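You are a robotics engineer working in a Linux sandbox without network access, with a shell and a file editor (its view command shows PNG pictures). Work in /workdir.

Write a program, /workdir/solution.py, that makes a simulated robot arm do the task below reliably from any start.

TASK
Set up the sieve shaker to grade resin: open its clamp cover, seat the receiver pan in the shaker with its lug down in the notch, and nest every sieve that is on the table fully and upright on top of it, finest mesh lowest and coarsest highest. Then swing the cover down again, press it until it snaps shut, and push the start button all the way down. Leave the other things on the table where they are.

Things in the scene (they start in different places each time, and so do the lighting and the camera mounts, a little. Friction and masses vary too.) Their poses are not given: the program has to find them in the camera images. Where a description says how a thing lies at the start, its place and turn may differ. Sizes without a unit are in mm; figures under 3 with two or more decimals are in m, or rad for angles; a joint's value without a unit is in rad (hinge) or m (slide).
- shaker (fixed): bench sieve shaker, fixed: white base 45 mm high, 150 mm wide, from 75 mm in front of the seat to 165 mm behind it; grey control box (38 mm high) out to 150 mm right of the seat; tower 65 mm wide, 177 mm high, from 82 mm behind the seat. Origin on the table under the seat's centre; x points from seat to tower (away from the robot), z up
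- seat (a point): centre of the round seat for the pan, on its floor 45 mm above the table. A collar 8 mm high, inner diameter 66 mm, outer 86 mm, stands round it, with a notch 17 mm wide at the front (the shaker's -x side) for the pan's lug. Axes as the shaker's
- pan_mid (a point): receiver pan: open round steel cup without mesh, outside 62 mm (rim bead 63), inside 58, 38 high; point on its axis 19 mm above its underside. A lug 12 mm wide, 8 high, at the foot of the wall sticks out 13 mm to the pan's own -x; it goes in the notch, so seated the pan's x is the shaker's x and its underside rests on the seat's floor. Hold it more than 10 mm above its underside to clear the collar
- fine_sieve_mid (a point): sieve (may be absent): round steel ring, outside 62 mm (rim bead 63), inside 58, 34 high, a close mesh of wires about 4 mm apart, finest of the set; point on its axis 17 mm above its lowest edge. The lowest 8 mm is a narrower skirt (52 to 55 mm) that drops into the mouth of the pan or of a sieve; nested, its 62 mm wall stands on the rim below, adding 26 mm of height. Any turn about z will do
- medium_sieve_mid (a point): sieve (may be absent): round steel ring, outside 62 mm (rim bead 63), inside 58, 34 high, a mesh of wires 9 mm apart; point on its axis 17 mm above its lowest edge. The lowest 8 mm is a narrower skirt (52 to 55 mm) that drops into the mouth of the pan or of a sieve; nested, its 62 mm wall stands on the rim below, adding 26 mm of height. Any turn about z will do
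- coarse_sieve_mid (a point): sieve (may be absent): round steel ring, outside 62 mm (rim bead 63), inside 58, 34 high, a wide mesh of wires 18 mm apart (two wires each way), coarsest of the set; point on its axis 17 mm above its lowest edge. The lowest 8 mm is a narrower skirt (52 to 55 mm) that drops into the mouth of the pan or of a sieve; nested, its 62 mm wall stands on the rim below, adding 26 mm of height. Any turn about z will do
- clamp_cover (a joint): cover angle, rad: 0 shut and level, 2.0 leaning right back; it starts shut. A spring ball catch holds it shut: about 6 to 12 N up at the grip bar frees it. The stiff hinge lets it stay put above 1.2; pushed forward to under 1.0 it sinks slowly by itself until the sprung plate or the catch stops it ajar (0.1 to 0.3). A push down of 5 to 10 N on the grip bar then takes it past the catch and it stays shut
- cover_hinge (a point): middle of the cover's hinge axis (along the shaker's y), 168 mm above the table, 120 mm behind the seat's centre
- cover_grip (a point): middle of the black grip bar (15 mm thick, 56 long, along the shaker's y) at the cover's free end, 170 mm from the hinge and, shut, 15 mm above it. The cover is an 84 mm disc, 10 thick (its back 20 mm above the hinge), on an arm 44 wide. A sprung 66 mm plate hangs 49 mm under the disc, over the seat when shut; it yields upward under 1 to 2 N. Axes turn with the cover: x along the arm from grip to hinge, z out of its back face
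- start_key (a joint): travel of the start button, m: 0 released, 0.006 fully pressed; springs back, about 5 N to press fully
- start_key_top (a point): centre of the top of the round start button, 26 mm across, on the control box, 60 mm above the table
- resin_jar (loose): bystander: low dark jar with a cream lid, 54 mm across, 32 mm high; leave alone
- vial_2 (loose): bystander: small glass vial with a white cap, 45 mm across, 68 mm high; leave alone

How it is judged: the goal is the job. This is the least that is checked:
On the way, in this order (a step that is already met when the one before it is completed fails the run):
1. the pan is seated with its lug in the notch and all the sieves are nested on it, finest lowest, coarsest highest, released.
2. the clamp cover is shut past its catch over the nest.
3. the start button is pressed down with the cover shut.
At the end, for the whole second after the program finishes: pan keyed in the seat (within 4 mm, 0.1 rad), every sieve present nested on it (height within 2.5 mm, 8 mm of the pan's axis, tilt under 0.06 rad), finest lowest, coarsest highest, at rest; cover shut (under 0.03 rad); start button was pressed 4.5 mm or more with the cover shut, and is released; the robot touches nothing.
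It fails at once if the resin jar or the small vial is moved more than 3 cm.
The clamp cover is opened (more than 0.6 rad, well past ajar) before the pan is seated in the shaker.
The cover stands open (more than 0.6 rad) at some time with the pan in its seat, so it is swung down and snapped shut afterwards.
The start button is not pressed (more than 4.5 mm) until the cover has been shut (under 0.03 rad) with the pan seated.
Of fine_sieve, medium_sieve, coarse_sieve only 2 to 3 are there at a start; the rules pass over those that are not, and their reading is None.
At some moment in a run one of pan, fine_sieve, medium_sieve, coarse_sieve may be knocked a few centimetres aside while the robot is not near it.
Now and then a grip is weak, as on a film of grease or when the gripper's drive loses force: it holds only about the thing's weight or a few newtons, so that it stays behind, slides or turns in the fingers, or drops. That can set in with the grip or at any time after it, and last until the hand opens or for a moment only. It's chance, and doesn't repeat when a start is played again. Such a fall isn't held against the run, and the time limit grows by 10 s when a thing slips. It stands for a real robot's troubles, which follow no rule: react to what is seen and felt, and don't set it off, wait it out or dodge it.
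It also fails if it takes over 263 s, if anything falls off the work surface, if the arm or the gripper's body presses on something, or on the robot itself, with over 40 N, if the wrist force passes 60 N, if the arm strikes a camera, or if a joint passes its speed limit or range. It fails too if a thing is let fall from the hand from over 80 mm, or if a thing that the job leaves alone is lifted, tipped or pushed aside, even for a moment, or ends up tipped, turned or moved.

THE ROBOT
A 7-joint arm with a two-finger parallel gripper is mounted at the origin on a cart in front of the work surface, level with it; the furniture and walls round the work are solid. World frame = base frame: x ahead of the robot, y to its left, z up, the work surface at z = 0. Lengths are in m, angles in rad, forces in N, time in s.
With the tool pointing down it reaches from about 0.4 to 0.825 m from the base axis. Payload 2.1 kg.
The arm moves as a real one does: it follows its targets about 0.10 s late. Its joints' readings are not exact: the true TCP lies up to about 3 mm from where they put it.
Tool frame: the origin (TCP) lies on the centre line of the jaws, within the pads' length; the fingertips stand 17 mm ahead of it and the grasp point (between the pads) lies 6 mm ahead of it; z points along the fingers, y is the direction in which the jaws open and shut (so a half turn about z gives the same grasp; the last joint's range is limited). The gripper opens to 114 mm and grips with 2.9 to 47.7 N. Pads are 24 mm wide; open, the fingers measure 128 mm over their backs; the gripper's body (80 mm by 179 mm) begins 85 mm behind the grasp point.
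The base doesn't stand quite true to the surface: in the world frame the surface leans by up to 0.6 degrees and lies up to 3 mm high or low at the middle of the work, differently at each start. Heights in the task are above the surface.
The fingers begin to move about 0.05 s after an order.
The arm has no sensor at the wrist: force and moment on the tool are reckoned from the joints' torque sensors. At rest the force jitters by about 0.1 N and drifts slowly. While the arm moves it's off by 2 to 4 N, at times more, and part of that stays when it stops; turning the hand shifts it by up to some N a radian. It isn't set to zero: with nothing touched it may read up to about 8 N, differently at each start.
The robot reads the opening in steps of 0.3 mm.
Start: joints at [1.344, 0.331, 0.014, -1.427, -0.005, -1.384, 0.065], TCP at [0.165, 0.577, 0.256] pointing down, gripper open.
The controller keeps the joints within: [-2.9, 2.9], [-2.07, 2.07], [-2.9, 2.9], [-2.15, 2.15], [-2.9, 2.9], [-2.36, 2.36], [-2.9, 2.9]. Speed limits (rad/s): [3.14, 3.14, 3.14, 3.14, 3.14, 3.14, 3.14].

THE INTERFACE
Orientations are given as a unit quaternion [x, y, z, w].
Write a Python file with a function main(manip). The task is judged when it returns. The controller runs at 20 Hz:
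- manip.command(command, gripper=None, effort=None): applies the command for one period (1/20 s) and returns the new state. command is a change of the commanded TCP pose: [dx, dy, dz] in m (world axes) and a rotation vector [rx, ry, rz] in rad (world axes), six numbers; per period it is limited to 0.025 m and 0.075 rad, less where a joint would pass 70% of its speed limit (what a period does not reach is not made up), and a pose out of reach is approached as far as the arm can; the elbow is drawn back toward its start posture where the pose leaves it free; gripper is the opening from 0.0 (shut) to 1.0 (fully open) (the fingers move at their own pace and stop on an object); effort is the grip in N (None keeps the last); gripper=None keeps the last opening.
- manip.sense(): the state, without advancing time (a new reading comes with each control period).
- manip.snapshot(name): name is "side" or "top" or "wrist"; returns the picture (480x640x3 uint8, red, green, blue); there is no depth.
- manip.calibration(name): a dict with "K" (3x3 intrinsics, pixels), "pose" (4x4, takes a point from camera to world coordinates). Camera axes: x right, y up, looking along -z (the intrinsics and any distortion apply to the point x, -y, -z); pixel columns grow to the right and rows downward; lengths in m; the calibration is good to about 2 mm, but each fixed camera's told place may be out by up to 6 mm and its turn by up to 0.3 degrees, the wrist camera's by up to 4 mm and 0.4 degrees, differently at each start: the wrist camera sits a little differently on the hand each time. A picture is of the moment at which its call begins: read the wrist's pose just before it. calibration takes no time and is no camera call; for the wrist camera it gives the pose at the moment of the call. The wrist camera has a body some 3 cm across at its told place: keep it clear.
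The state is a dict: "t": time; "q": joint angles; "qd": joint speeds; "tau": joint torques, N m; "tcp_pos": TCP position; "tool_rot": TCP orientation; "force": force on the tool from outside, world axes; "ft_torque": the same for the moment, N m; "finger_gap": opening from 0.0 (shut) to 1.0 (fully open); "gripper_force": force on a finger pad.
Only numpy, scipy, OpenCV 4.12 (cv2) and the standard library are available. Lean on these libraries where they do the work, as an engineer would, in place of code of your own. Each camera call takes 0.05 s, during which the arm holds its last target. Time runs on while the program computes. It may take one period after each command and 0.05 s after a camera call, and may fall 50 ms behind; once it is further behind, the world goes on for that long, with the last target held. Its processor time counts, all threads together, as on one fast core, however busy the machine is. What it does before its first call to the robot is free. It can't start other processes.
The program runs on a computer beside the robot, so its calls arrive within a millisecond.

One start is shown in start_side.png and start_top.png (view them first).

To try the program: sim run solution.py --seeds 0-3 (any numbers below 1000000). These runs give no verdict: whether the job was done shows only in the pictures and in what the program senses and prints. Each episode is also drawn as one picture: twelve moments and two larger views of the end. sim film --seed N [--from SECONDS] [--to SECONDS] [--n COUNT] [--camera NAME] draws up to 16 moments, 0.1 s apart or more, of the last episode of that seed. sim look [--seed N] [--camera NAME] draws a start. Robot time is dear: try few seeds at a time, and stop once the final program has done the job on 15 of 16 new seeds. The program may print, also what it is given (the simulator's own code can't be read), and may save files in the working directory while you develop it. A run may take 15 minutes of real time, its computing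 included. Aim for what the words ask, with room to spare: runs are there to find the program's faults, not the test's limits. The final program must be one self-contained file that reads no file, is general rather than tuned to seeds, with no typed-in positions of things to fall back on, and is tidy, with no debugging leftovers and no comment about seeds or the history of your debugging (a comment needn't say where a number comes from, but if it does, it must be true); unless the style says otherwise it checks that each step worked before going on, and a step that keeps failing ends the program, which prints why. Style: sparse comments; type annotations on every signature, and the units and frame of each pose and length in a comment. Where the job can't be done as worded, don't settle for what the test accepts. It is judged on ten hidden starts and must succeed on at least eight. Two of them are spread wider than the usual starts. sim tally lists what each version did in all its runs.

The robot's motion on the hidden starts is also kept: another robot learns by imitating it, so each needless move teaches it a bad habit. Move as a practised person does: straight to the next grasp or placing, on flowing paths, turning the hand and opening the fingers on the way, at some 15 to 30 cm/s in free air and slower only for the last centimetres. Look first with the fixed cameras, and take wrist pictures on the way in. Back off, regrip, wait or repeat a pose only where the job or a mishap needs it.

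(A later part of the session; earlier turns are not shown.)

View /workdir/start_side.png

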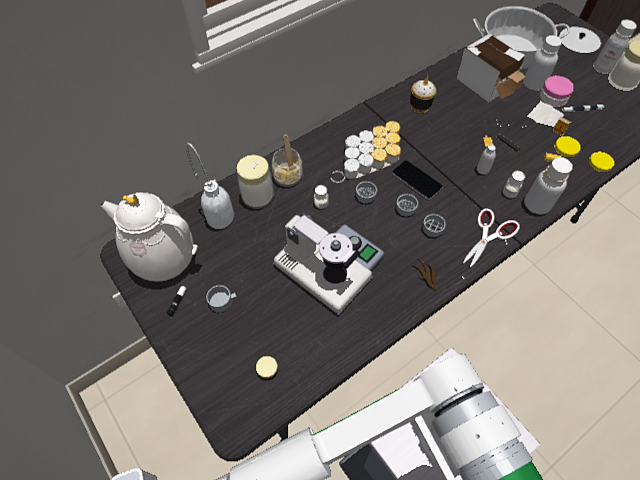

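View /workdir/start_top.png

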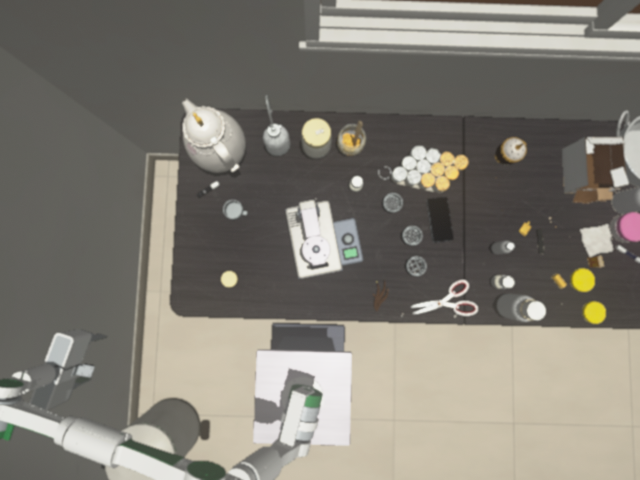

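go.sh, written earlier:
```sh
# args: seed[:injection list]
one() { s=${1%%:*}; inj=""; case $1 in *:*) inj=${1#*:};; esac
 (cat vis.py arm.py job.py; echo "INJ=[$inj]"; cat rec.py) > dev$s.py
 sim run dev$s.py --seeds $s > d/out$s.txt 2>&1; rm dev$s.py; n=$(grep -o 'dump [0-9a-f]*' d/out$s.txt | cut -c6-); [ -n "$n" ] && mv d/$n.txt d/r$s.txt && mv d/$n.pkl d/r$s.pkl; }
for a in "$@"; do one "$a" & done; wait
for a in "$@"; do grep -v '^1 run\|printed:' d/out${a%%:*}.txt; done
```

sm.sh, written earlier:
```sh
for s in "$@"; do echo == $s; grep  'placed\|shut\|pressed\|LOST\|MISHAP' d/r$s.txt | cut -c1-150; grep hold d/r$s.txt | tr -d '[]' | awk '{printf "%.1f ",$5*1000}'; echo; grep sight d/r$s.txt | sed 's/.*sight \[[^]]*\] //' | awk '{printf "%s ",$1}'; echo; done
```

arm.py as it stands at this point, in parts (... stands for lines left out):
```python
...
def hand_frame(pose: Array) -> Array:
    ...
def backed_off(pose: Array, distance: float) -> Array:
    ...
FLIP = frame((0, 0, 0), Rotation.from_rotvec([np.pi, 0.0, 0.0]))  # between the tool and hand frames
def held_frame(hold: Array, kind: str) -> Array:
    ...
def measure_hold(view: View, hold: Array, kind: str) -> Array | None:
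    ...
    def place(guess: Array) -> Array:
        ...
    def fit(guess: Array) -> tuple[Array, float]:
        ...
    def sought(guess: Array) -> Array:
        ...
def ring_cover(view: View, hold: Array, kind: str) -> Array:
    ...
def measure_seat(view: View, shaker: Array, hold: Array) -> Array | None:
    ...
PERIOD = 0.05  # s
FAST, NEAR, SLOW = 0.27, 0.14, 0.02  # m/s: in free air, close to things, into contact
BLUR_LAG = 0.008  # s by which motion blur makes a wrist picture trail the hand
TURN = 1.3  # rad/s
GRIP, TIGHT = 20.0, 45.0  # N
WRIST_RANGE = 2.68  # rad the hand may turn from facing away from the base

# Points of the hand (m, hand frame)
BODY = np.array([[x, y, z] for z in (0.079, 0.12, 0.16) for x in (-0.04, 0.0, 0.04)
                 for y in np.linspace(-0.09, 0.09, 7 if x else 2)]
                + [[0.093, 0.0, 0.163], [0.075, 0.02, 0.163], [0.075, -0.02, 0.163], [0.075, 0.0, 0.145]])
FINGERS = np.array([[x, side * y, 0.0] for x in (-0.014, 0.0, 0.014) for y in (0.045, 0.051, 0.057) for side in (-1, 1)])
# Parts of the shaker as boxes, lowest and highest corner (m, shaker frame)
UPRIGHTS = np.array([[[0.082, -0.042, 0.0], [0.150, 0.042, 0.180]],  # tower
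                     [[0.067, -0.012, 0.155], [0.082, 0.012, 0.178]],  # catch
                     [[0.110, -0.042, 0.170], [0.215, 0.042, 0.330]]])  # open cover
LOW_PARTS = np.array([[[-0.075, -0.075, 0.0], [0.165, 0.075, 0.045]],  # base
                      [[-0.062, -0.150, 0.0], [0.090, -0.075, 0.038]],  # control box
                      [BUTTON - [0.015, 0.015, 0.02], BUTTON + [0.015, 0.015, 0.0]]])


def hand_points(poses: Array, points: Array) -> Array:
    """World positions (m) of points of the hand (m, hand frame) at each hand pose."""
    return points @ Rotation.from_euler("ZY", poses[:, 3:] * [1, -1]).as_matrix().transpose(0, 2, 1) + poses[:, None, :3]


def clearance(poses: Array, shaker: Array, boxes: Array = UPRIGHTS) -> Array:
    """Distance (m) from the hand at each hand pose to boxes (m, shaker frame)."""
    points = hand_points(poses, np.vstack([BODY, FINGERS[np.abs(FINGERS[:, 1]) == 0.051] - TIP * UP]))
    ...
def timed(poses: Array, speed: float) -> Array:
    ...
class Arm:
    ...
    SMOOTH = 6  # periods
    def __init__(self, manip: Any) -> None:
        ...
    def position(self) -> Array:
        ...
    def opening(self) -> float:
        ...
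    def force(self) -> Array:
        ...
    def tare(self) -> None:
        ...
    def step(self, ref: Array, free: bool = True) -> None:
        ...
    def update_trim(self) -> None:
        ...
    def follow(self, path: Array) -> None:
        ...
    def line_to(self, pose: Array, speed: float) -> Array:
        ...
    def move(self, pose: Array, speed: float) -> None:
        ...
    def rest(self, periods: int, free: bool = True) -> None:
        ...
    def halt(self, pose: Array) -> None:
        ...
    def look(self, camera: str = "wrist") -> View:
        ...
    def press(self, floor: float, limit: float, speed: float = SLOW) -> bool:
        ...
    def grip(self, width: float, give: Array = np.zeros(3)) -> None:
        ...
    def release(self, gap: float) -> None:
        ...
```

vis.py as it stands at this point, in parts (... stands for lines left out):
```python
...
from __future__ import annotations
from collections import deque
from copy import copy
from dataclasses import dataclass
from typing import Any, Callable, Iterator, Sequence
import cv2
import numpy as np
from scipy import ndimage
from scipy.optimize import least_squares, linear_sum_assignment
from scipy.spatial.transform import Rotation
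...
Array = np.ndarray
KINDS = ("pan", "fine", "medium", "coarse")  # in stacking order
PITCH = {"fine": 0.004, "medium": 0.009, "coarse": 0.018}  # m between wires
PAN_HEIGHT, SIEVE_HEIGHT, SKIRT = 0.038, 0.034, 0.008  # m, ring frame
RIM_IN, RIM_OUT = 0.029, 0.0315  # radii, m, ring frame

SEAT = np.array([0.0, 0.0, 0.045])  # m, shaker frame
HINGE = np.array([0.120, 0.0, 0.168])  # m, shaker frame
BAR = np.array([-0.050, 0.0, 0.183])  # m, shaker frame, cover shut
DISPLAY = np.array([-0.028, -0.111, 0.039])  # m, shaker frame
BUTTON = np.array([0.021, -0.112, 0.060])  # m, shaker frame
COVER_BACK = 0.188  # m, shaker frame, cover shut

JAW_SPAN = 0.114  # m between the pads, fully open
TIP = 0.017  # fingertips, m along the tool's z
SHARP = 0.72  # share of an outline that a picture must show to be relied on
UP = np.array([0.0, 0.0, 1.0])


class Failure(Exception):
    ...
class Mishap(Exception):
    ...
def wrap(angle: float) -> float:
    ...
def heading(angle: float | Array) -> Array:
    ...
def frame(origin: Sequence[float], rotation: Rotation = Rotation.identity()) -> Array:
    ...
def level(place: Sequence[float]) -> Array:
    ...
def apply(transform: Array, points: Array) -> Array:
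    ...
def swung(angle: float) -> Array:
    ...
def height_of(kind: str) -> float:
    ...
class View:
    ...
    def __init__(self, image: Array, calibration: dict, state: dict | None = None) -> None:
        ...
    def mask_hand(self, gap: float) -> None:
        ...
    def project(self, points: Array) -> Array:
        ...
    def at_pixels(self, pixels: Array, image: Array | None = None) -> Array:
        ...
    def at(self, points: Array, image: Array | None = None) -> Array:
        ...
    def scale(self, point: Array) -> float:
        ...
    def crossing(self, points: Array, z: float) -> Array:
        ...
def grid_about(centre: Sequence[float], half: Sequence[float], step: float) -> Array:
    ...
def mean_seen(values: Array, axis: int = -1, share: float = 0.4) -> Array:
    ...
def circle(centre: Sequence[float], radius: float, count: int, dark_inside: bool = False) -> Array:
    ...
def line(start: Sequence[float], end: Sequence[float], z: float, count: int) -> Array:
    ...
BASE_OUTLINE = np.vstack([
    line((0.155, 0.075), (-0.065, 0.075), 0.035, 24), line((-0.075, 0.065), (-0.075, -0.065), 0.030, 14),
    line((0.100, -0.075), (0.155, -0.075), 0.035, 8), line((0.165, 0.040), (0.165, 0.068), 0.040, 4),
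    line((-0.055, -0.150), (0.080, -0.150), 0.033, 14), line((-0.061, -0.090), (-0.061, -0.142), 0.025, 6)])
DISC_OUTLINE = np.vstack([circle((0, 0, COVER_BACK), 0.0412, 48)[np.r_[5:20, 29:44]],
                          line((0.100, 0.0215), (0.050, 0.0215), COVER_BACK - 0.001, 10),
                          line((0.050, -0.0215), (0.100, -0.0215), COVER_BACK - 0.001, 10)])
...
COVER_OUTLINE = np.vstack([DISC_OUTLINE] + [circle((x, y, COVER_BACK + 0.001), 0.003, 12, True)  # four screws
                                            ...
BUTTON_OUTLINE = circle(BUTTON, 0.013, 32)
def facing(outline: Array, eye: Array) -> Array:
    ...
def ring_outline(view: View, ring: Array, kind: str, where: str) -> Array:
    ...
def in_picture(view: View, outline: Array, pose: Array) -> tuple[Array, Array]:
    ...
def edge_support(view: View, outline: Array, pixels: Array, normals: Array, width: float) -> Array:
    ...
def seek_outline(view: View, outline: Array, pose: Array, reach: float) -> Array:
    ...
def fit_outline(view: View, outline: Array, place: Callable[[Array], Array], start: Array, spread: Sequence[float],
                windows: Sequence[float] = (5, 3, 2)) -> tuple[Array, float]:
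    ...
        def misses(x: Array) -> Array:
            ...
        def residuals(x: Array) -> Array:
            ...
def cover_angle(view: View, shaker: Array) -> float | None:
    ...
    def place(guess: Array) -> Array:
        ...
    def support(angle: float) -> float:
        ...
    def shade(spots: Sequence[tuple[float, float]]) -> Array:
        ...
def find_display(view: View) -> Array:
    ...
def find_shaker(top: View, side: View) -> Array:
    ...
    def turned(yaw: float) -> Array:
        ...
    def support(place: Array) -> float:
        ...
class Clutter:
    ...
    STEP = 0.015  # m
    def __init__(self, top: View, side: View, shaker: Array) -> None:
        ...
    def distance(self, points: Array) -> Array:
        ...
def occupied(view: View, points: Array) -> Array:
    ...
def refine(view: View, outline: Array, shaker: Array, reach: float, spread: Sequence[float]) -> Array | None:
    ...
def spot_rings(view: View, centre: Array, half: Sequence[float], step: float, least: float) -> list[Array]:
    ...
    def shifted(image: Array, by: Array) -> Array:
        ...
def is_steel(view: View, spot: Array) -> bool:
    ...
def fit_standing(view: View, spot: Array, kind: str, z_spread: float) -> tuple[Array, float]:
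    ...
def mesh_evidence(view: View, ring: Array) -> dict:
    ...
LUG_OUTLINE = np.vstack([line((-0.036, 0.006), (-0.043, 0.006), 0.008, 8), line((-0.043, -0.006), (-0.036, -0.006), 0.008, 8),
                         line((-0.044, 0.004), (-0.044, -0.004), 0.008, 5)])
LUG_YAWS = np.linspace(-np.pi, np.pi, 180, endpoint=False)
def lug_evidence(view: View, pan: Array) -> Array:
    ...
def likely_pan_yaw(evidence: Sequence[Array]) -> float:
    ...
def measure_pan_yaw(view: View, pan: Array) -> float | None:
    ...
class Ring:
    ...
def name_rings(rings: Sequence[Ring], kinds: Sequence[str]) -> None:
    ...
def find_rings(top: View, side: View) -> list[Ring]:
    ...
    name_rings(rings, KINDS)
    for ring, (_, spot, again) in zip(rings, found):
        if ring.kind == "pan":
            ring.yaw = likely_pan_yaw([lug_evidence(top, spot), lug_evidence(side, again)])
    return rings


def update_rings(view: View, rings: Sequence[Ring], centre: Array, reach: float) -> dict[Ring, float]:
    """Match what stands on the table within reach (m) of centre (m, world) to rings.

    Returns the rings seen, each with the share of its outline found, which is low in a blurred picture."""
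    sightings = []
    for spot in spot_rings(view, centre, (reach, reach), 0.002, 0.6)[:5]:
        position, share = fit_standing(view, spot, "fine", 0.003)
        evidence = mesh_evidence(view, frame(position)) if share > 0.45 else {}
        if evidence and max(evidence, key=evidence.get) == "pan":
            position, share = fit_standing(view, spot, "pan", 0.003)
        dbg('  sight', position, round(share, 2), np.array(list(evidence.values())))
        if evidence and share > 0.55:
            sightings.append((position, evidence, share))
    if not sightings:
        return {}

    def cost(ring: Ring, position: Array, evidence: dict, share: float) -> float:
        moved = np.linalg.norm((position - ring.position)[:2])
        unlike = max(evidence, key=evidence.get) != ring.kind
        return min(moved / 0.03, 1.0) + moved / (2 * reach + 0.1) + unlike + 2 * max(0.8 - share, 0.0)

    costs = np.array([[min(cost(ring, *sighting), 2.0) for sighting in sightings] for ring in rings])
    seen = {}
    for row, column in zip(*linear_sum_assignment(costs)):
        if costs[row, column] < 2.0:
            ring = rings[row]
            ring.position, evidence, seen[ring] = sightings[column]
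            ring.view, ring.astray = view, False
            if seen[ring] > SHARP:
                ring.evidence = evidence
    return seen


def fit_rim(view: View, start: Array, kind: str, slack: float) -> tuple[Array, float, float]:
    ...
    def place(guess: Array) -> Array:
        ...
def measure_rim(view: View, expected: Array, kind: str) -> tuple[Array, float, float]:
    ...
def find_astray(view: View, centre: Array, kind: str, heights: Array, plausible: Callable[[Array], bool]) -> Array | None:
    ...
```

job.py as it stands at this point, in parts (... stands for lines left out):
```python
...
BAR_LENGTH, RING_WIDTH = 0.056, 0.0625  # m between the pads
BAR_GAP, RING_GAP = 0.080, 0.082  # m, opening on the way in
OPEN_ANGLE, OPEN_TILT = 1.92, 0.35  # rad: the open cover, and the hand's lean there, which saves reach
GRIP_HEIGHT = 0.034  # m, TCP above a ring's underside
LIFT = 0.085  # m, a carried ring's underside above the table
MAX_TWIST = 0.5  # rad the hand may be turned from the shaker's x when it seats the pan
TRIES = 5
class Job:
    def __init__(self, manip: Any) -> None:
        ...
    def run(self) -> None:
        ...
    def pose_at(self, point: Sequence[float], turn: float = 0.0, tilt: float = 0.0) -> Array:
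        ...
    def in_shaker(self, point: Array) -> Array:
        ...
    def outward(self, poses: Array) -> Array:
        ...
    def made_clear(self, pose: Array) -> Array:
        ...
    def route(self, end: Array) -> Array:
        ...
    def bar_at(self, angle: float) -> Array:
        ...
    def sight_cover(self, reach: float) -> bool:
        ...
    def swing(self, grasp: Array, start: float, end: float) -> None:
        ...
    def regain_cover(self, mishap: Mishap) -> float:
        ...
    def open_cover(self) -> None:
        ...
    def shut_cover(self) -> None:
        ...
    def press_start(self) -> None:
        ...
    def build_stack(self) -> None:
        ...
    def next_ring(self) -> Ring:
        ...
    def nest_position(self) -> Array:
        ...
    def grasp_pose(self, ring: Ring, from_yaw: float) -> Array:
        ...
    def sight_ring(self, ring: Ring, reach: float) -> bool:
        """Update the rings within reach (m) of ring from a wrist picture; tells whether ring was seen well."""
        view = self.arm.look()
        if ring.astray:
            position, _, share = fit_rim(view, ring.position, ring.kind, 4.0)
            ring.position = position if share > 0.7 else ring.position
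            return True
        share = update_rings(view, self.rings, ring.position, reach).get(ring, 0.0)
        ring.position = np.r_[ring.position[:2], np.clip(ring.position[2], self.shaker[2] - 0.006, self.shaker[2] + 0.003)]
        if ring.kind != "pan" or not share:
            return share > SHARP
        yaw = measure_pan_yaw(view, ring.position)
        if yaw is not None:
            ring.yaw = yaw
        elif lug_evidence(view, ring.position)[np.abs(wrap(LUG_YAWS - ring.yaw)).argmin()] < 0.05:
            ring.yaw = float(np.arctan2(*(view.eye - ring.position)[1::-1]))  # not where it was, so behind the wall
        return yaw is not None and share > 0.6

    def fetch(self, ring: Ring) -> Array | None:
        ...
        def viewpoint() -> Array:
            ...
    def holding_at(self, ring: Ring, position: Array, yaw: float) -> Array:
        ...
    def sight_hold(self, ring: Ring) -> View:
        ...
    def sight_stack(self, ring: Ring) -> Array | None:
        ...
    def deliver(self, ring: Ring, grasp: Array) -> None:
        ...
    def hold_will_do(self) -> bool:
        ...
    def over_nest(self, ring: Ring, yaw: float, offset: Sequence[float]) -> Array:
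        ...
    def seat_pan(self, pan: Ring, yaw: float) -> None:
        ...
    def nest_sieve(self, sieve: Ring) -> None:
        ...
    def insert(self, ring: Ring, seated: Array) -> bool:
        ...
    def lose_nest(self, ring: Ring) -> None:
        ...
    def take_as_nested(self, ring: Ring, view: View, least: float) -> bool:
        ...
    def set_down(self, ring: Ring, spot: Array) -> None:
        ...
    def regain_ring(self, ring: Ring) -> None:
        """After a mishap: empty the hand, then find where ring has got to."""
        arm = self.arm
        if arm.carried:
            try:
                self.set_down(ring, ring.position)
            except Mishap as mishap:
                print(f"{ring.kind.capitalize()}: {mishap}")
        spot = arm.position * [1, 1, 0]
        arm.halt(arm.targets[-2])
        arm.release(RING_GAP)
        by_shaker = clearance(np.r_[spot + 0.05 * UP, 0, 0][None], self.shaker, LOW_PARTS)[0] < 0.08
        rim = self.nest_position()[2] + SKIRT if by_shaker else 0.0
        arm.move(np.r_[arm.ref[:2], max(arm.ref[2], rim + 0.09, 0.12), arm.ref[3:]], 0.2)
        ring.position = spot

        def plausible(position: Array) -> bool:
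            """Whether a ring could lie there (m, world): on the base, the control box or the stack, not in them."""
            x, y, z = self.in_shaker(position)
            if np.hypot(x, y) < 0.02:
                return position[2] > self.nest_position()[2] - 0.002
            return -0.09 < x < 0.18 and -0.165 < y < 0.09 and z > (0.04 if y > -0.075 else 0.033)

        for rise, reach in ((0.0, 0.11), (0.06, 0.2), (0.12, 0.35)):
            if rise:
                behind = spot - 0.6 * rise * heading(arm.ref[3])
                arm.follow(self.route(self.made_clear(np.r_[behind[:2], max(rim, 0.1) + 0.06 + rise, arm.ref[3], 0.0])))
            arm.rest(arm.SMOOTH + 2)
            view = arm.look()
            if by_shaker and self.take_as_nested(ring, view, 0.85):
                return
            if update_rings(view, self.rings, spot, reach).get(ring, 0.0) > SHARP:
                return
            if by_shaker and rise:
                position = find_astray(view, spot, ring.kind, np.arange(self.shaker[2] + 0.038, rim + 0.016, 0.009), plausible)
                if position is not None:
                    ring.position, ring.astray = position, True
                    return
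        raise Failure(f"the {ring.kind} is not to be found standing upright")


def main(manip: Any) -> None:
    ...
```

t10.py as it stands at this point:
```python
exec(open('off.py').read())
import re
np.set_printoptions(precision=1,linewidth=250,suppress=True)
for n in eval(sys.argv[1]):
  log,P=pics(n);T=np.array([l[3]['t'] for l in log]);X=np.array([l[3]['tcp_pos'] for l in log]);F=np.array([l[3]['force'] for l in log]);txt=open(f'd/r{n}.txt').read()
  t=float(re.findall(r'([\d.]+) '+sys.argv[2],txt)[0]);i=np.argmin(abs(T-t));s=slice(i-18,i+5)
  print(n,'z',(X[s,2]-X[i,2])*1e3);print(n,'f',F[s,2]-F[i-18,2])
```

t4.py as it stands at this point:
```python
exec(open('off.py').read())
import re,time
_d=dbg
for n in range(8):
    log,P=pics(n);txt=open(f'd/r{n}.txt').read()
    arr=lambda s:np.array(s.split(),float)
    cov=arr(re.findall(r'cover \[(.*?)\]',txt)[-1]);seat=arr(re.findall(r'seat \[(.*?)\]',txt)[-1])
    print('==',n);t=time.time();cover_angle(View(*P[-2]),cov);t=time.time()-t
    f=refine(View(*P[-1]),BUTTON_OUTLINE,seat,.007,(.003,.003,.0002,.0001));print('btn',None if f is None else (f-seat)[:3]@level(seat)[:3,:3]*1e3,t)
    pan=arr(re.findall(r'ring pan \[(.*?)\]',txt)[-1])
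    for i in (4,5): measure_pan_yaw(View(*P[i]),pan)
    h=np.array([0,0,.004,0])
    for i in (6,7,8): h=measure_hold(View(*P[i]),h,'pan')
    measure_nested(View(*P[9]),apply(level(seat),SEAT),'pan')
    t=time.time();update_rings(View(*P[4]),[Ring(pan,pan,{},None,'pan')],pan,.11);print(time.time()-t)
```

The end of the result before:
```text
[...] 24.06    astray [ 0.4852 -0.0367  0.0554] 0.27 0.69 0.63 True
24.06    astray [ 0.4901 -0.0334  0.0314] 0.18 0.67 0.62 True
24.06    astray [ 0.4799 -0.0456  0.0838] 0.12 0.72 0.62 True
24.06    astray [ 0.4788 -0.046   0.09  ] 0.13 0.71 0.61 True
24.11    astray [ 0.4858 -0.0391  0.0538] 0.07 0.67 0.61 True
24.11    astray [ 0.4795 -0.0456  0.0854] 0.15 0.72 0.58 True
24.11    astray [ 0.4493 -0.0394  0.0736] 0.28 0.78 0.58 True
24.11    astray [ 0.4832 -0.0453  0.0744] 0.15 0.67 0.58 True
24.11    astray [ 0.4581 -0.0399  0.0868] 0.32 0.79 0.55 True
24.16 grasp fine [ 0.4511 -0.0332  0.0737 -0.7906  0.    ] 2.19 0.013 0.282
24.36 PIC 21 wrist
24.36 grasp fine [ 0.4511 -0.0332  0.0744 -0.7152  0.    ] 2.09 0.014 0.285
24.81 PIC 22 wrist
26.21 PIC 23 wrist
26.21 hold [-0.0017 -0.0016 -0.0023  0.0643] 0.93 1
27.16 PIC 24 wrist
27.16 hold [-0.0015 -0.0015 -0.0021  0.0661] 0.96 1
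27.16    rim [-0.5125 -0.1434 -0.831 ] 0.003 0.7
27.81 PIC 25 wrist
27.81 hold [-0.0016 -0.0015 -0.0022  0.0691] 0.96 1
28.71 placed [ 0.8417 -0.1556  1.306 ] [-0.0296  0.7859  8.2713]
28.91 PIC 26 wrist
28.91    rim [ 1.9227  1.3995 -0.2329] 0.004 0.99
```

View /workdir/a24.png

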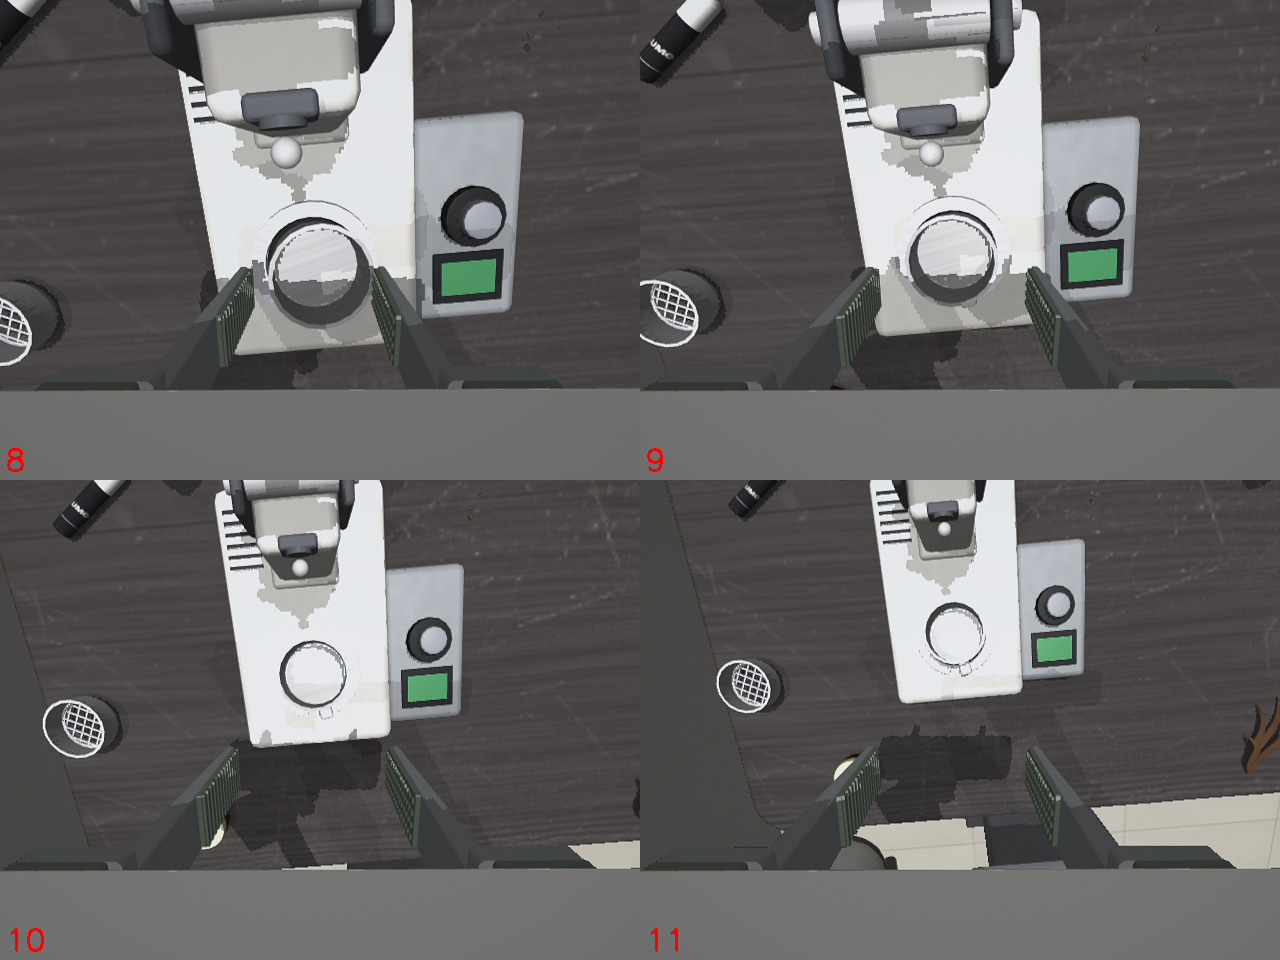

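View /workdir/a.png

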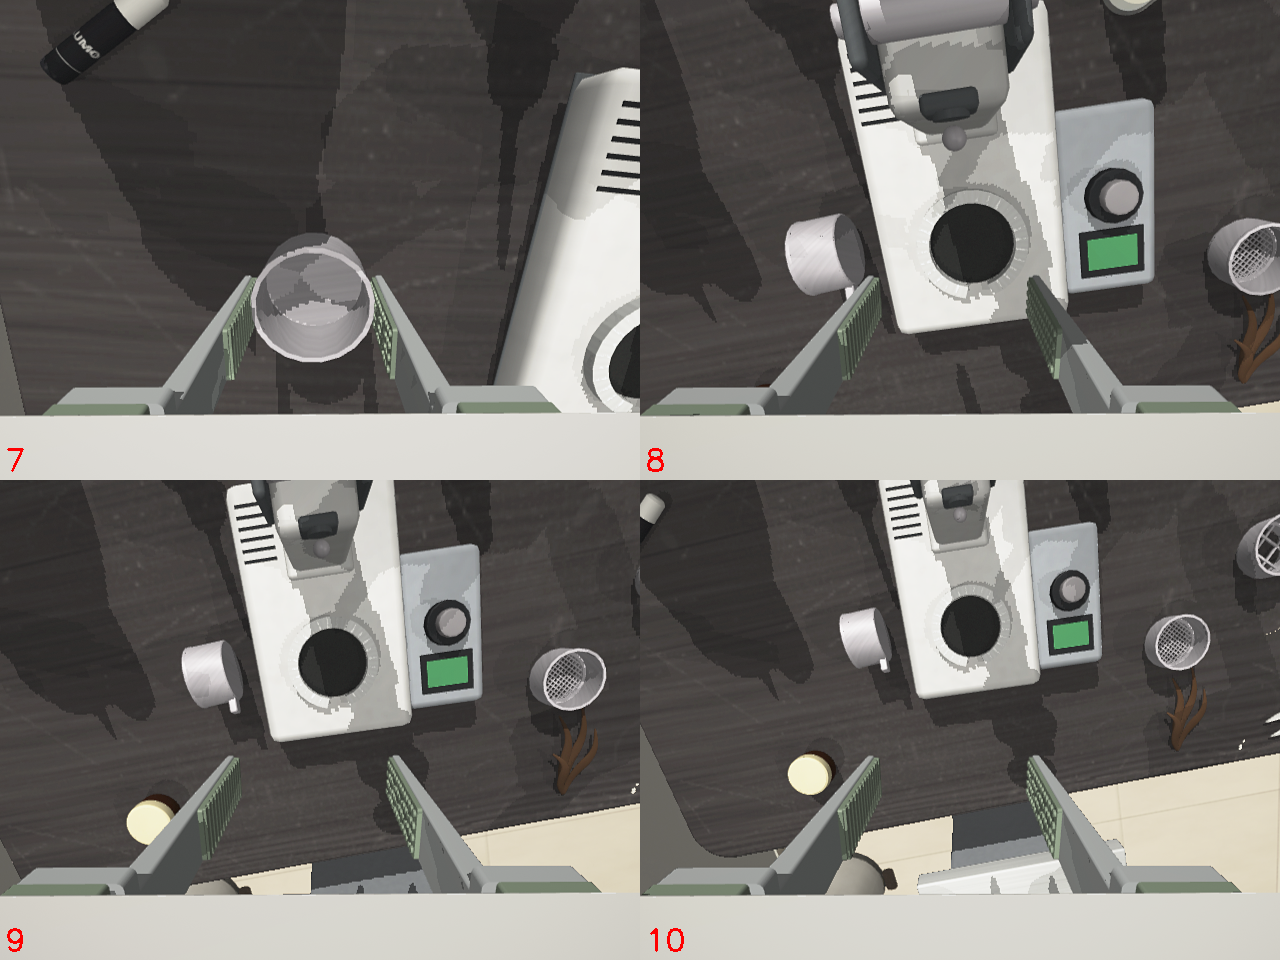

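```bash
cd /workdir && python3 - <<'E'
a=open('arm.py').read();v=open('vis.py').read();j=open('job.py').read()
i=a.index("# Parts of the shaker as boxes");k=a.index("\n\ndef hand_points")
boxes=a[i:k];a=a[:i]+a[k:]
v=v.replace('''COVER_BACK = 0.188  # m, shaker frame, cover shut
''','''COVER_BACK = 0.188  # m, shaker frame, cover shut
'''+boxes)
v=v.replace('''def update_rings(view: View, rings: Sequence[Ring], centre: Array, reach: float) -> dict[Ring, float]:
    """Match what stands on the table within reach (m) of centre (m, world) to rings.
''','''def from_shaker(point: Array, shaker: Array) -> float:
    """Level distance (m) of a world point (m) from the shaker's base and control box."""
    spot = apply(np.linalg.inv(level(shaker)), point)[:2]
    return float(np.linalg.norm(spot - np.clip(spot, LOW_PARTS[:, 0, :2], LOW_PARTS[:, 1, :2]), axis=1).min())


def seat_is_covered(view: View, shaker: Array) -> bool:
    """Whether none of the seat's black floor shows about its centre."""
    floor, base = (view.at(apply(level(shaker), circle(SEAT, radius, 24)[:, :3])) for radius in (0.018, 0.055))
    return bool(np.all(floor > np.median(np.nan_to_num(base)) - 1.0))


def update_rings(view: View, rings: Sequence[Ring], shaker: Array, centre: Array, reach: float) -> dict[Ring, float]:
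    """Match what stands on the table within reach (m) of centre (m, world) to rings.
''')
v=v.replace('''    for spot in spot_rings(view, centre, (reach, reach), 0.002, 0.6)[:5]:
''','''    spots = [spot for spot in spot_rings(view, centre, (reach, reach), 0.002, 0.6) if from_shaker(spot, shaker) > 0.02]
    for spot in spots[:5]:
''')
j=j.replace("update_rings(view, self.rings, ","update_rings(view, self.rings, self.shaker, ")
j=j.replace("by_shaker = clearance(np.r_[spot + 0.05 * UP, 0, 0][None], self.shaker, LOW_PARTS)[0] < 0.08","by_shaker = from_shaker(spot, self.shaker) < 0.12")
j=j.replace('''            if by_shaker and self.take_as_nested(ring, view, 0.85):
                return
''','''            if by_shaker and self.stack and self.take_as_nested(ring, view, 0.85):
                return
''')
j=j.replace('''                position = find_astray(view, spot, ring.kind, np.arange(self.shaker[2] + 0.038, rim + 0.016, 0.009), plausible)
''','''                heights = np.arange(self.shaker[2] + 0.038, rim + 0.016, 0.009)
                position = find_astray(view, spot, ring.kind, heights, plausible)
                if position is None and not self.stack and seat_is_covered(view, self.shaker):
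                    position = self.nest_position() + 0.003 * UP
''')
open('arm.py','w').write(a);open('vis.py','w').write(v);open('job.py','w').write(j)
E
cat off.py; cat > t12.py <<'E'
exec(open('off.py').read())
import re
for n,ids in ((24,(9,10,11)),(25,(8,9,10))):
  log,P=pics(n);txt=open(f'd/r{n}.txt').read()
  sh=np.array(re.findall(r'cover \[(.*?)\]',txt)[-1].split(),float)
  for i in ids:
    v=P[i] if isinstance(P[i],View) else View(*P[i])
    f,b=(v.at(apply(level(sh), circle(SEAT, r, 24)[:, :3])) for r in (0.018, 0.055))
    print(n,i,seat_is_covered(v,sh),np.nanmin(f),np.nanmax(f),np.nanmedian(b))
E
python3 t12.py
```

```text
import pickle,sys
exec(open('vis.py').read()+open('arm.py').read()+open('job.py').read())
np.set_printoptions(precision=4,suppress=True,linewidth=200)
def dbg(*a): print(*a)
def pics(n): return pickle.load(open(f'd/r{n}.pkl','rb'))
24 9 True 5.3116307 5.489339 5.486867
24 10 True 5.427173 5.5012584 5.4999914
24 11 True 5.497168 5.5012584 5.497228
25 8 False 3.8521214 4.1479692 5.494876
25 9 False 3.8614001 4.135697 5.373186
25 10 False 3.8683228 4.1510086 5.3409452
```

```bash
cd /workdir && sh go.sh "24:(1,2.75,'drop'),(4,1.3,'drop')" "22:(1,2.3,'drop')" "23:(3,2.6,'drop')" "26:(1,0.9,'weak'),(2,0,'weak')"; sh sm.sh 22 23 24 26
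```

```text
seed 24: ran (64.38 s, 1.77 s of it while the program computed)
  peaks (forces smoothed over 0.04 s; joint_speed as a share of its limit): {'wrist_N': 21.45, 'joint_speed': 0.47}
    Pan: it slipped out of the fingers
    Pan: the fingers did not shut
    Pan: it needs a second grip
    Pan: it slipped out of the fingers
    dump 5ef0bf t 63.0167
seed 24 drawn, picture: /workdir/pics/film_64_24.png
seed 22: ran (58.21 s, 0.91 s of it while the program computed)
  peaks (forces smoothed over 0.04 s; joint_speed as a share of its limit): {'wrist_N': 20.18, 'joint_speed': 0.84}
    Pan: it slipped out of the fingers
    Pan: it needs a second grip
    dump c969b5 t 56.8583
seed 22 drawn, picture: /workdir/pics/film_66_22.png
seed 23: ran (39.23 s, 0.53 s of it while the program computed)
  peaks (forces smoothed over 0.04 s; joint_speed as a share of its limit): {'wrist_N': 21.72, 'joint_speed': 0.52}
    Medium: it slipped out of the fingers
    dump c18c97 t 37.7833
seed 23 drawn, picture: /workdir/pics/film_65_23.png
seed 26: ran (38.69 s, 0.54 s of it while the program computed)
  peaks (forces smoothed over 0.04 s; joint_speed as a share of its limit): {'wrist_N': 23.14, 'joint_speed': 0.5}
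    dump 08df2f t 37.3917
seed 26 drawn, picture: /workdir/pics/film_67_26.png
== 22
12.62 MISHAP it slipped out of the fingers
17.51 MISHAP it needs a second grip
29.16 placed [-0.0403 -0.7067 -0.3726] [-3.129   0.4896 10.6975]
35.11 placed [-0.0778 -0.5456 -2.6468] [ 1.9253 -0.7108  8.1771]
41.71 placed [-0.0813 -0.3553 -0.1111] [ 2.2486 -0.6998  6.3274]
47.71 placed [-0.164  -0.3538 -4.918 ] [0.6461 0.0584 2.7409]
52.56 shut [0.0017 0.0018 0.0027] [ 0.3695 -0.4578 21.4298]
56.11 pressed True 0.005059470422346626 [-1.0121  0.1555 14.645 ]
3.9 6.4 4.8 4.8 -0.2 -0.2 -0.3 -0.2 -0.1 0.0 -3.0 -2.9 -2.8 
1.0 1.0 1.0 0.34 1.0 1.0 1.0 0.34 1.0 1.0 1.0 1.0 1.0 1.0 1.0 
== 23
15.18 placed [-0.8756  0.5107 -0.3127] [ 0.1798 -0.8815 10.9817]
21.78 placed [-0.173   0.1335 -0.4821] [ 0.004  -0.1167  6.0104]
27.68 placed [ 0.8348 -0.2851 10.7995] [-0.7858 -0.7036  8.9727]
27.73 MISHAP it slipped out of the fingers
33.18 shut [ 0.0004  0.0015 -0.    ] [-3.3701 -1.4604 18.8717]
36.98 pressed True 0.009070349011979797 [-0.0285  0.0157 13.1125]
4.2 4.2 0.1 -0.1 -0.1 -0.8 -1.0 -1.0 
0.94 0.99 0.98 0.97 0.97 0.53 0.91 
== 24
13.68 MISHAP it slipped out of the fingers
18.76 MISHAP the fingers did not shut
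23.19 MISHAP it needs a second grip
32.34 MISHAP it slipped out of the fingers
39.31 placed [-0.0024 -0.0293 -0.163 ] [ 0.739  -0.3046  6.1693]
47.56 placed [2.2514 0.9807 0.5999] [-3.1514  0.452   8.2813]
53.67 placed [-0.1399  0.0953 -0.8157] [-0.3779  1.2579  7.8007]
58.62 shut [-0.0004 -0.0022 -0.0011] [-5.5203 -6.2758 20.3594]
58.87 LOST [ 0.0016 -0.0073  0.0018 -0.0101 -0.0006 -0.0138]
58.92 LOST [ 0.0037 -0.0087  0.002  -0.0084 -0.0049 -0.0175]
62.27 pressed True 0.005761338189873524 [-3.1526 -1.059  14.0048]
3.5 -14.1 4.9 3.4 3.4 3.3 -0.4 -0.3 -0.2 -0.6 -0.5 -0.3 
0.97 1.0 1.0 0.97 0.98 0.99 0.95 0.95 0.99 1.0 1.0 1.0 0.99 
== 26
14.47 placed [-0.3466 -0.0536 -0.6443] [-0.6104 -0.1072  7.0989]
20.42 placed [-0.2235 -0.2393 -0.7135] [1.292  2.2785 6.252 ]
28.02 placed [-0.1678 -0.2912 -0.446 ] [-0.1163 -1.4919  8.3709]
32.92 shut [0.0009 0.0004 0.0027] [-7.3942 -1.1431 22.6943]
36.64 pressed True 0.007380829806896222 [-2.71    0.3351 11.5957]
6.4 6.5 0.5 0.6 0.5 0.7 0.7 0.6 
0.83 0.97 0.76 0.99 0.39 0.75
```

```bash
cd /workdir && grep -v ' sw ' d/r22.txt | awk '$1>12 && $1<30' | cut -c1-130| grep -v 'astray\|INJ'; grep -v ' sw ' d/r24.txt | awk '$1>14 && $1<40' | cut -c1-130| grep -v 'astray\|INJ'; cat > t13.py <<'E'
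exec(open('off.py').read())
np.set_printoptions(precision=3,linewidth=250,suppress=True)
log,P=pics(22);T=np.array([l[3]['t'] for l in log]);Q=np.array([l[3]['qd'] for l in log]);i=abs(Q).max(1).argmax()
for k in range(i-12,i+8): print(T[k],log[k][0],np.array(log[k][3]['q']),Q[k])
log,P=pics(24)
for l in log:
  if 16.9<l[3]['t']<19: print(round(l[3]['t'],2),l[1],round(l[3]['finger_gap']*114,1),round(l[3]['gripper_force'],1),np.array(l[3]['force']),np.array(l[3]['tcp_pos']))
E
python3 t13.py
```

```text
12.62 MISHAP it slipped out of the fingers
13.43 PIC 8 wrist
14.22 PIC 9 wrist
14.31   sight [ 0.5021  0.2596 -0.003 ] 1.0 [0.035  0.109  0.1397 0.    ]
14.31   sight [ 0.3624  0.2779 -0.0056] 0.34 []
14.54 grasp pan [0.4716 0.0485 0.0736 0.1401 0.    ] 4.16 0.005 0.271
14.69 PIC 10 wrist
14.69 grasp pan [0.4713 0.0484 0.0731 0.9705 0.3   ] 5.71 0.009 0.271
15.74 PIC 11 wrist
17.44 PIC 12 wrist
17.51 hold [ 0.0011 -0.0017  0.0064  0.7301] 0.78 8
17.51 MISHAP it needs a second grip
17.51 grasp fine [ 0.4952 -0.2836  0.034   0.3482  0.    ] 0.88 0.133 0.15
21.26 PIC 13 wrist
21.26   sight [ 0.5084 -0.2792 -0.0023] 1.0 [0.035  0.0011 0.0051 0.0928]
21.26   sight [ 0.5082 -0.1632 -0.0035] 1.0 [0.1852 0.0043 0.0053 0.    ]
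21.26 grasp pan [ 0.5084 -0.2792  0.0317 -1.5969  0.    ] 3.94 0.171 0.123
22.81 PIC 14 wrist
22.81   sight [ 0.5076 -0.2768 -0.0015] 1.0 [0.035  0.0017 0.008  0.0839]
22.81   sight [ 0.4999 -0.1662 -0.015 ] 0.34 []
22.81    lugfit [-0.1745] [-0.2095] 0.911688486735026 1.0
22.81 grasp pan [ 0.5076 -0.2768  0.0325 -0.386   0.    ] 1.61 0.127 0.129
24.06 PIC 15 wrist
24.06   sight [ 0.5073 -0.2775 -0.0009] 1.0 [0.035  0.0015 0.007  0.0851]
24.06    lugfit [-0.1745] [-0.2071] 0.6898064613342285 1.0
25.91 PIC 16 wrist
25.91 hold [-0.0009 -0.0015  0.0048  0.0066] 1.0 1
27.86 PIC 17 wrist
27.86 hold [-0.0009 -0.0015  0.0048  0.0052] 0.99 1
27.86    seatarc 43 [ 0.4731  0.0714 -0.0017  0.0915] 1.0
27.86    seatarc 45 [ 0.4731  0.0715 -0.0017  0.0915] 1.0
29.16 placed [-0.0403 -0.7067 -0.3726] [-3.129   0.4896 10.6975]
29.36 PIC 18 wrist
29.36    rim [ 0.5946 -0.7938 -0.026 ] 0.007 0.98
29.61 grasp fine [ 0.5082 -0.1632  0.0305 -0.122   0.    ] 0.07 0.034 0.186
29.61 push 0.0033695841979882518
14.58 PIC 9 wrist
15.38 PIC 10 wrist
15.61 grasp pan [ 0.5171  0.156   0.0841 -0.0467  0.    ] 0.88 0.017 0.226
15.71 PIC 11 wrist
15.71 grasp pan [ 0.5176  0.1576  0.0712 -0.0442  0.    ] 1.85 0.007 0.224
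16.11 PIC 12 wrist
18.76 MISHAP the fingers did not shut
19.76 PIC 13 wrist
20.56 PIC 14 wrist
20.84 grasp pan [ 0.5171  0.156   0.0841 -0.0467  0.    ] 0.85 0.017 0.226
20.99 PIC 15 wrist
20.99 grasp pan [ 0.5181  0.1584  0.0719 -0.043   0.    ] 1.78 0.008 0.223
21.39 PIC 16 wrist
23.09 PIC 17 wrist
23.19 hold [-0.0048  0.0037  0.0049  0.1296] 0.63 8
23.19 MISHAP it needs a second grip
23.19 grasp fine [ 0.5167 -0.3431  0.034  -0.02    0.    ] 0.06 0.268 0.127
23.29 push 0.004302116227822244
28.09 PIC 18 wrist
28.09   sight [ 0.5159 -0.3413 -0.0017] 1.0 [0.035  0.0009 0.0005 0.1   ]
28.09 grasp pan [ 0.5159 -0.3413  0.0323 -0.0182  0.    ] 0.11 0.266 0.127
28.44 PIC 19 wrist
28.44   sight [ 0.517  -0.3412 -0.0025] 0.97 [0.035  0.0003 0.0012 0.1   ]
28.44 grasp pan [ 0.517  -0.3412  0.0315 -0.0172  0.    ] 0.11 0.266 0.126
28.84 PIC 20 wrist
28.84   sight [ 0.5163 -0.3408 -0.0013] 0.98 [0.035  0.0002 0.0004 0.1   ]
28.84    lugfit [0.2443] [0.2513] 0.8228447437286377 0.9523809523809523
28.84 grasp pan [ 0.5163 -0.3408  0.0327  0.0583  0.    ] 0.42 0.265 0.127
29.39 PIC 21 wrist
29.39   sight [ 0.5161 -0.3405 -0.0014] 0.99 [0.035  0.0001 0.0005 0.1   ]
29.39    lugfit [0.2443] [0.2486] 0.8127059936523438 0.9047619047619048
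31.24 PIC 22 wrist
31.24 hold [-0.0015  0.0022  0.0034  0.0016] 1.0 1
32.34 MISHAP it slipped out of the fingers
33.14 PIC 23 wrist
33.23   sight [ 0.5358 -0.1851 -0.0011] 0.95 [0.035  0.0019 0.0041 0.0928]
33.37 grasp pan [ 0.5358 -0.1851  0.0329  0.0825  0.    ] 0.47 0.122 0.155
33.77 PIC 24 wrist
33.77   sight [ 0.5359 -0.1832 -0.0017] 0.95 [0.035  0.0011 0.0044 0.086 ]
33.82 grasp pan [ 0.5359 -0.1832  0.0323  0.0859  0.    ] 0.32 0.12 0.155
34.22 PIC 25 wrist
34.22   sight [ 0.535  -0.1837  0.    ] 0.99 [0.035  0.0005 0.0009 0.1   ]
34.22    lugfit [0.1396] [0.1406] 0.9157371520996094 1.0
36.07 PIC 26 wrist
36.07 hold [-0.0011  0.0022  0.0034 -0.0016] 1.0 1
37.97 PIC 27 wrist
37.97 hold [-0.0012  0.0021  0.0033 -0.0043] 0.99 1
38.06    seatarc 50 [0.517  0.156  0.0021 0.0138] 1.0
38.06    seatarc 50 [0.517  0.156  0.0021 0.0138] 1.0
39.31 placed [-0.0024 -0.0293 -0.163 ] [ 0.739  -0.3046  6.1693]
39.51 PIC 28 wrist
39.51    rim [-0.2152 -0.12   -0.0915] 0.01 0.97
39.76 grasp fine [ 0.6296 -0.3341  0.034  -0.3747  0.    ] 0.67 0.254 0.033
39.76 push 0.010123666086530592
21.2083 [ 0. -0.  0. -0. -0.  0.] [-0.533  0.295 -0.177 -1.872  0.675 -0.834 -1.47 ] [-0.051 -0.012  0.072 -0.002 -0.042 -0.005  0.031]
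21.3083 [ 0.     0.     0.    -0.001  0.003 -0.01 ] [-0.537  0.295 -0.172 -1.872  0.672 -0.832 -1.467] [-0.021 -0.011  0.034 -0.003 -0.044  0.044  0.077]
21.3583 [ 0.     0.001  0.001 -0.002  0.005 -0.021] [-0.537  0.293 -0.171 -1.872  0.668 -0.828 -1.459] [ 0.042 -0.051 -0.008 -0.001 -0.137  0.151  0.275]
21.4083 [ 0.     0.001  0.001 -0.002  0.008 -0.031] [-0.533  0.289 -0.172 -1.873  0.66  -0.818 -1.441] [ 0.167 -0.107 -0.023 -0.054 -0.21   0.279  0.47 ]
21.4583 [ 0.     0.001  0.001 -0.003  0.011 -0.042] [-0.521  0.283 -0.174 -1.877  0.647 -0.802 -1.404] [ 0.311 -0.146 -0.084 -0.103 -0.326  0.31   0.922]
21.5083 [ 0.     0.002  0.002 -0.003  0.013 -0.052] [-0.502  0.275 -0.18  -1.883  0.628 -0.788 -1.348] [ 0.461 -0.182 -0.168 -0.135 -0.469  0.256  1.316]
21.5583 [ 0.     0.002  0.002 -0.003  0.016 -0.063] [-0.474  0.265 -0.19  -1.891  0.6   -0.769 -1.272] [ 0.632 -0.197 -0.255 -0.142 -0.62   0.44   1.685]
21.6083 [ 0.     0.002  0.002 -0.002  0.016 -0.063] [-0.439  0.255 -0.205 -1.897  0.565 -0.747 -1.179] [ 0.777 -0.194 -0.335 -0.125 -0.764  0.412  1.996]
21.6583 [ 0.     0.002  0.002 -0.001  0.016 -0.063] [-0.398  0.246 -0.223 -1.903  0.525 -0.727 -1.075] [ 0.839 -0.156 -0.373 -0.087 -0.839  0.352  2.117]
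21.7083 [ 0.     0.002  0.002  0.     0.016 -0.063] [-0.355  0.239 -0.243 -1.906  0.481 -0.711 -0.968] [ 0.865 -0.111 -0.402 -0.049 -0.887  0.268  2.172]
21.7583 [ 0.     0.002  0.002  0.001  0.016 -0.063] [-0.312  0.235 -0.263 -1.908  0.436 -0.7   -0.858] [ 0.877 -0.067 -0.42  -0.008 -0.903  0.178  2.198]
21.8083 [ 0.     0.002  0.002  0.002  0.016 -0.063] [-0.268  0.233 -0.284 -1.908  0.391 -0.693 -0.748] [ 0.879 -0.03  -0.433  0.001 -0.895  0.097  2.186]
21.8583 [ 0.     0.002  0.002  0.003  0.016 -0.063] [-0.225  0.232 -0.306 -1.907  0.353 -0.691 -0.64 ] [ 0.83   0.009 -0.447  0.014 -0.61  -0.02   2.283]
21.9083 [ 0.     0.002  0.002  0.004  0.016 -0.063] [-0.184  0.232 -0.328 -1.905  0.31  -0.693 -0.523] [ 0.827  0.013 -0.454  0.104 -0.881 -0.108  2.083]
21.9583 [ 0.     0.002  0.002  0.005  0.015 -0.063] [-0.143  0.234 -0.35  -1.898  0.268 -0.7   -0.421] [ 0.78   0.066 -0.433  0.157 -0.801 -0.192  2.025]
22.0083 [ 0.     0.002  0.002  0.006  0.015 -0.063] [-0.106  0.239 -0.371 -1.89   0.229 -0.712 -0.31 ] [ 0.705  0.1   -0.375  0.188 -0.729 -0.282  2.184]
22.0583 [ 0.     0.002  0.002  0.007  0.015 -0.063] [-0.073  0.244 -0.388 -1.88   0.194 -0.728 -0.203] [ 0.623  0.127 -0.327  0.222 -0.641 -0.354  2.076]
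22.1083 [ 0.     0.002  0.002  0.008  0.014 -0.063] [-0.044  0.251 -0.403 -1.868  0.164 -0.747 -0.102] [ 0.539  0.15  -0.282  0.251 -0.54  -0.415  1.895]
22.1583 [ 0.     0.002  0.002  0.009  0.014 -0.063] [-0.019  0.259 -0.416 -1.854  0.139 -0.769 -0.01 ] [ 0.457  0.166 -0.237  0.279 -0.444 -0.468  1.774]
22.2083 [ 0.     0.002  0.002  0.01   0.013 -0.063] [ 0.002  0.268 -0.427 -1.84   0.119 -0.793  0.076] [ 0.38   0.177 -0.197  0.302 -0.349 -0.508  1.672]
16.91 0.7192982456140351 82.1 0.0 [1.437 3.023 1.99 ] [0.519 0.157 0.101]
16.96 0.7192982456140351 82.1 0.0 [2.116 2.777 4.249] [0.519 0.157 0.097]
17.01 0.7192982456140351 82.1 0.0 [2.934 1.917 3.753] [0.519 0.157 0.092]
17.06 0.7192982456140351 82.1 0.0 [1.231 1.283 2.816] [0.519 0.157 0.088]
17.11 0.7192982456140351 82.1 0.0 [3.553 2.529 1.217] [0.519 0.157 0.084]
17.16 0.7192982456140351 82.1 0.0 [3.808 2.047 2.061] [0.519 0.157 0.08 ]
17.21 0.7192982456140351 82.1 0.0 [3.022 0.778 1.026] [0.519 0.157 0.076]
17.26 0.7192982456140351 82.1 0.0 [1.44  1.279 1.461] [0.518 0.157 0.074]
17.31 0.0 82.1 6.0 [ 0.586  2.244 13.052] [0.518 0.157 0.073]
17.36 0.0 79.0 6.6 [0.301 1.734 9.38 ] [0.518 0.157 0.073]
17.41 0.0 73.8 11.2 [ 0.846  0.78  19.153] [0.518 0.158 0.073]
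17.46 0.0 68.9 19.1 [ 1.082 -0.605 18.977] [0.518 0.159 0.073]
17.51 0.0 68.9 18.3 [ 0.929  0.888 18.461] [0.518 0.159 0.073]
17.56 0.0 68.9 18.2 [ 1.058  0.893 17.987] [0.518 0.159 0.073]
17.61 0.0 68.9 18.1 [ 1.008  0.914 17.628] [0.518 0.159 0.073]
17.66 0.0 68.9 18.0 [ 1.02   1.033 17.246] [0.518 0.159 0.073]
17.71 0.0 68.9 17.8 [ 1.259  0.838 17.14 ] [0.518 0.159 0.073]
17.76 0.0 68.9 17.7 [ 1.208  1.038 16.66 ] [0.518 0.159 0.073]
17.81 0.0 68.9 17.7 [ 1.393  1.031 16.423] [0.518 0.159 0.073]
17.86 0.0 68.9 17.5 [ 1.573  1.287 16.229] [0.518 0.159 0.073]
17.91 0.0 68.9 17.4 [ 1.736  1.02  16.152] [0.518 0.159 0.073]
17.96 0.0 68.6 17.4 [ 1.571  0.924 15.53 ] [0.518 0.159 0.073]
18.01 0.0 68.6 17.4 [ 1.716  1.105 15.651] [0.518 0.159 0.073]
18.06 0.0 68.6 17.3 [ 1.68   1.168 15.559] [0.518 0.159 0.073]
18.11 0.0 68.6 17.7 [ 1.861  1.417 14.976] [0.518 0.159 0.073]
18.16 0.0 68.6 17.5 [ 2.138  1.377 14.531] [0.518 0.159 0.073]
18.21 0.0 68.6 17.5 [ 1.999  1.57  14.296] [0.518 0.159 0.073]
18.26 0.0 68.6 17.6 [ 2.244  1.483 14.185] [0.518 0.159 0.073]
18.31 0.0 68.6 17.8 [ 2.407  1.481 14.268] [0.518 0.159 0.073]
18.36 0.0 68.6 17.8 [ 2.135  1.394 14.414] [0.518 0.159 0.073]
18.41 0.0 68.6 17.8 [ 2.311  1.544 14.431] [0.518 0.159 0.073]
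18.46 0.0 68.6 17.8 [ 2.332  1.437 14.257] [0.518 0.159 0.073]
18.51 0.0 68.6 17.8 [ 2.204  1.485 14.382] [0.518 0.159 0.073]
18.56 0.0 68.6 17.8 [ 2.403  1.645 14.361] [0.518 0.159 0.073]
18.61 0.0 68.6 17.8 [ 2.42   1.502 14.358] [0.518 0.159 0.073]
18.66 0.0 68.6 17.8 [ 2.516  1.541 14.308] [0.518 0.159 0.073]
18.71 0.0 68.6 17.8 [ 2.605  1.37  14.313] [0.518 0.159 0.073]
18.76 0.0 68.6 17.8 [ 2.553  1.39  14.249] [0.518 0.159 0.073]
18.81 0.7192982456140351 68.6 17.8 [ 2.48   1.471 14.257] [0.518 0.159 0.073]
18.86 0.7192982456140351 71.5 6.5 [ 2.407  0.01  16.457] [0.518 0.158 0.073]
18.91 0.7192982456140351 77.0 7.2 [-0.402 -0.147 16.765] [0.519 0.156 0.073]
18.96 0.7192982456140351 80.1 6.4 [ 0.949  1.797 14.975] [0.518 0.154 0.073]
```

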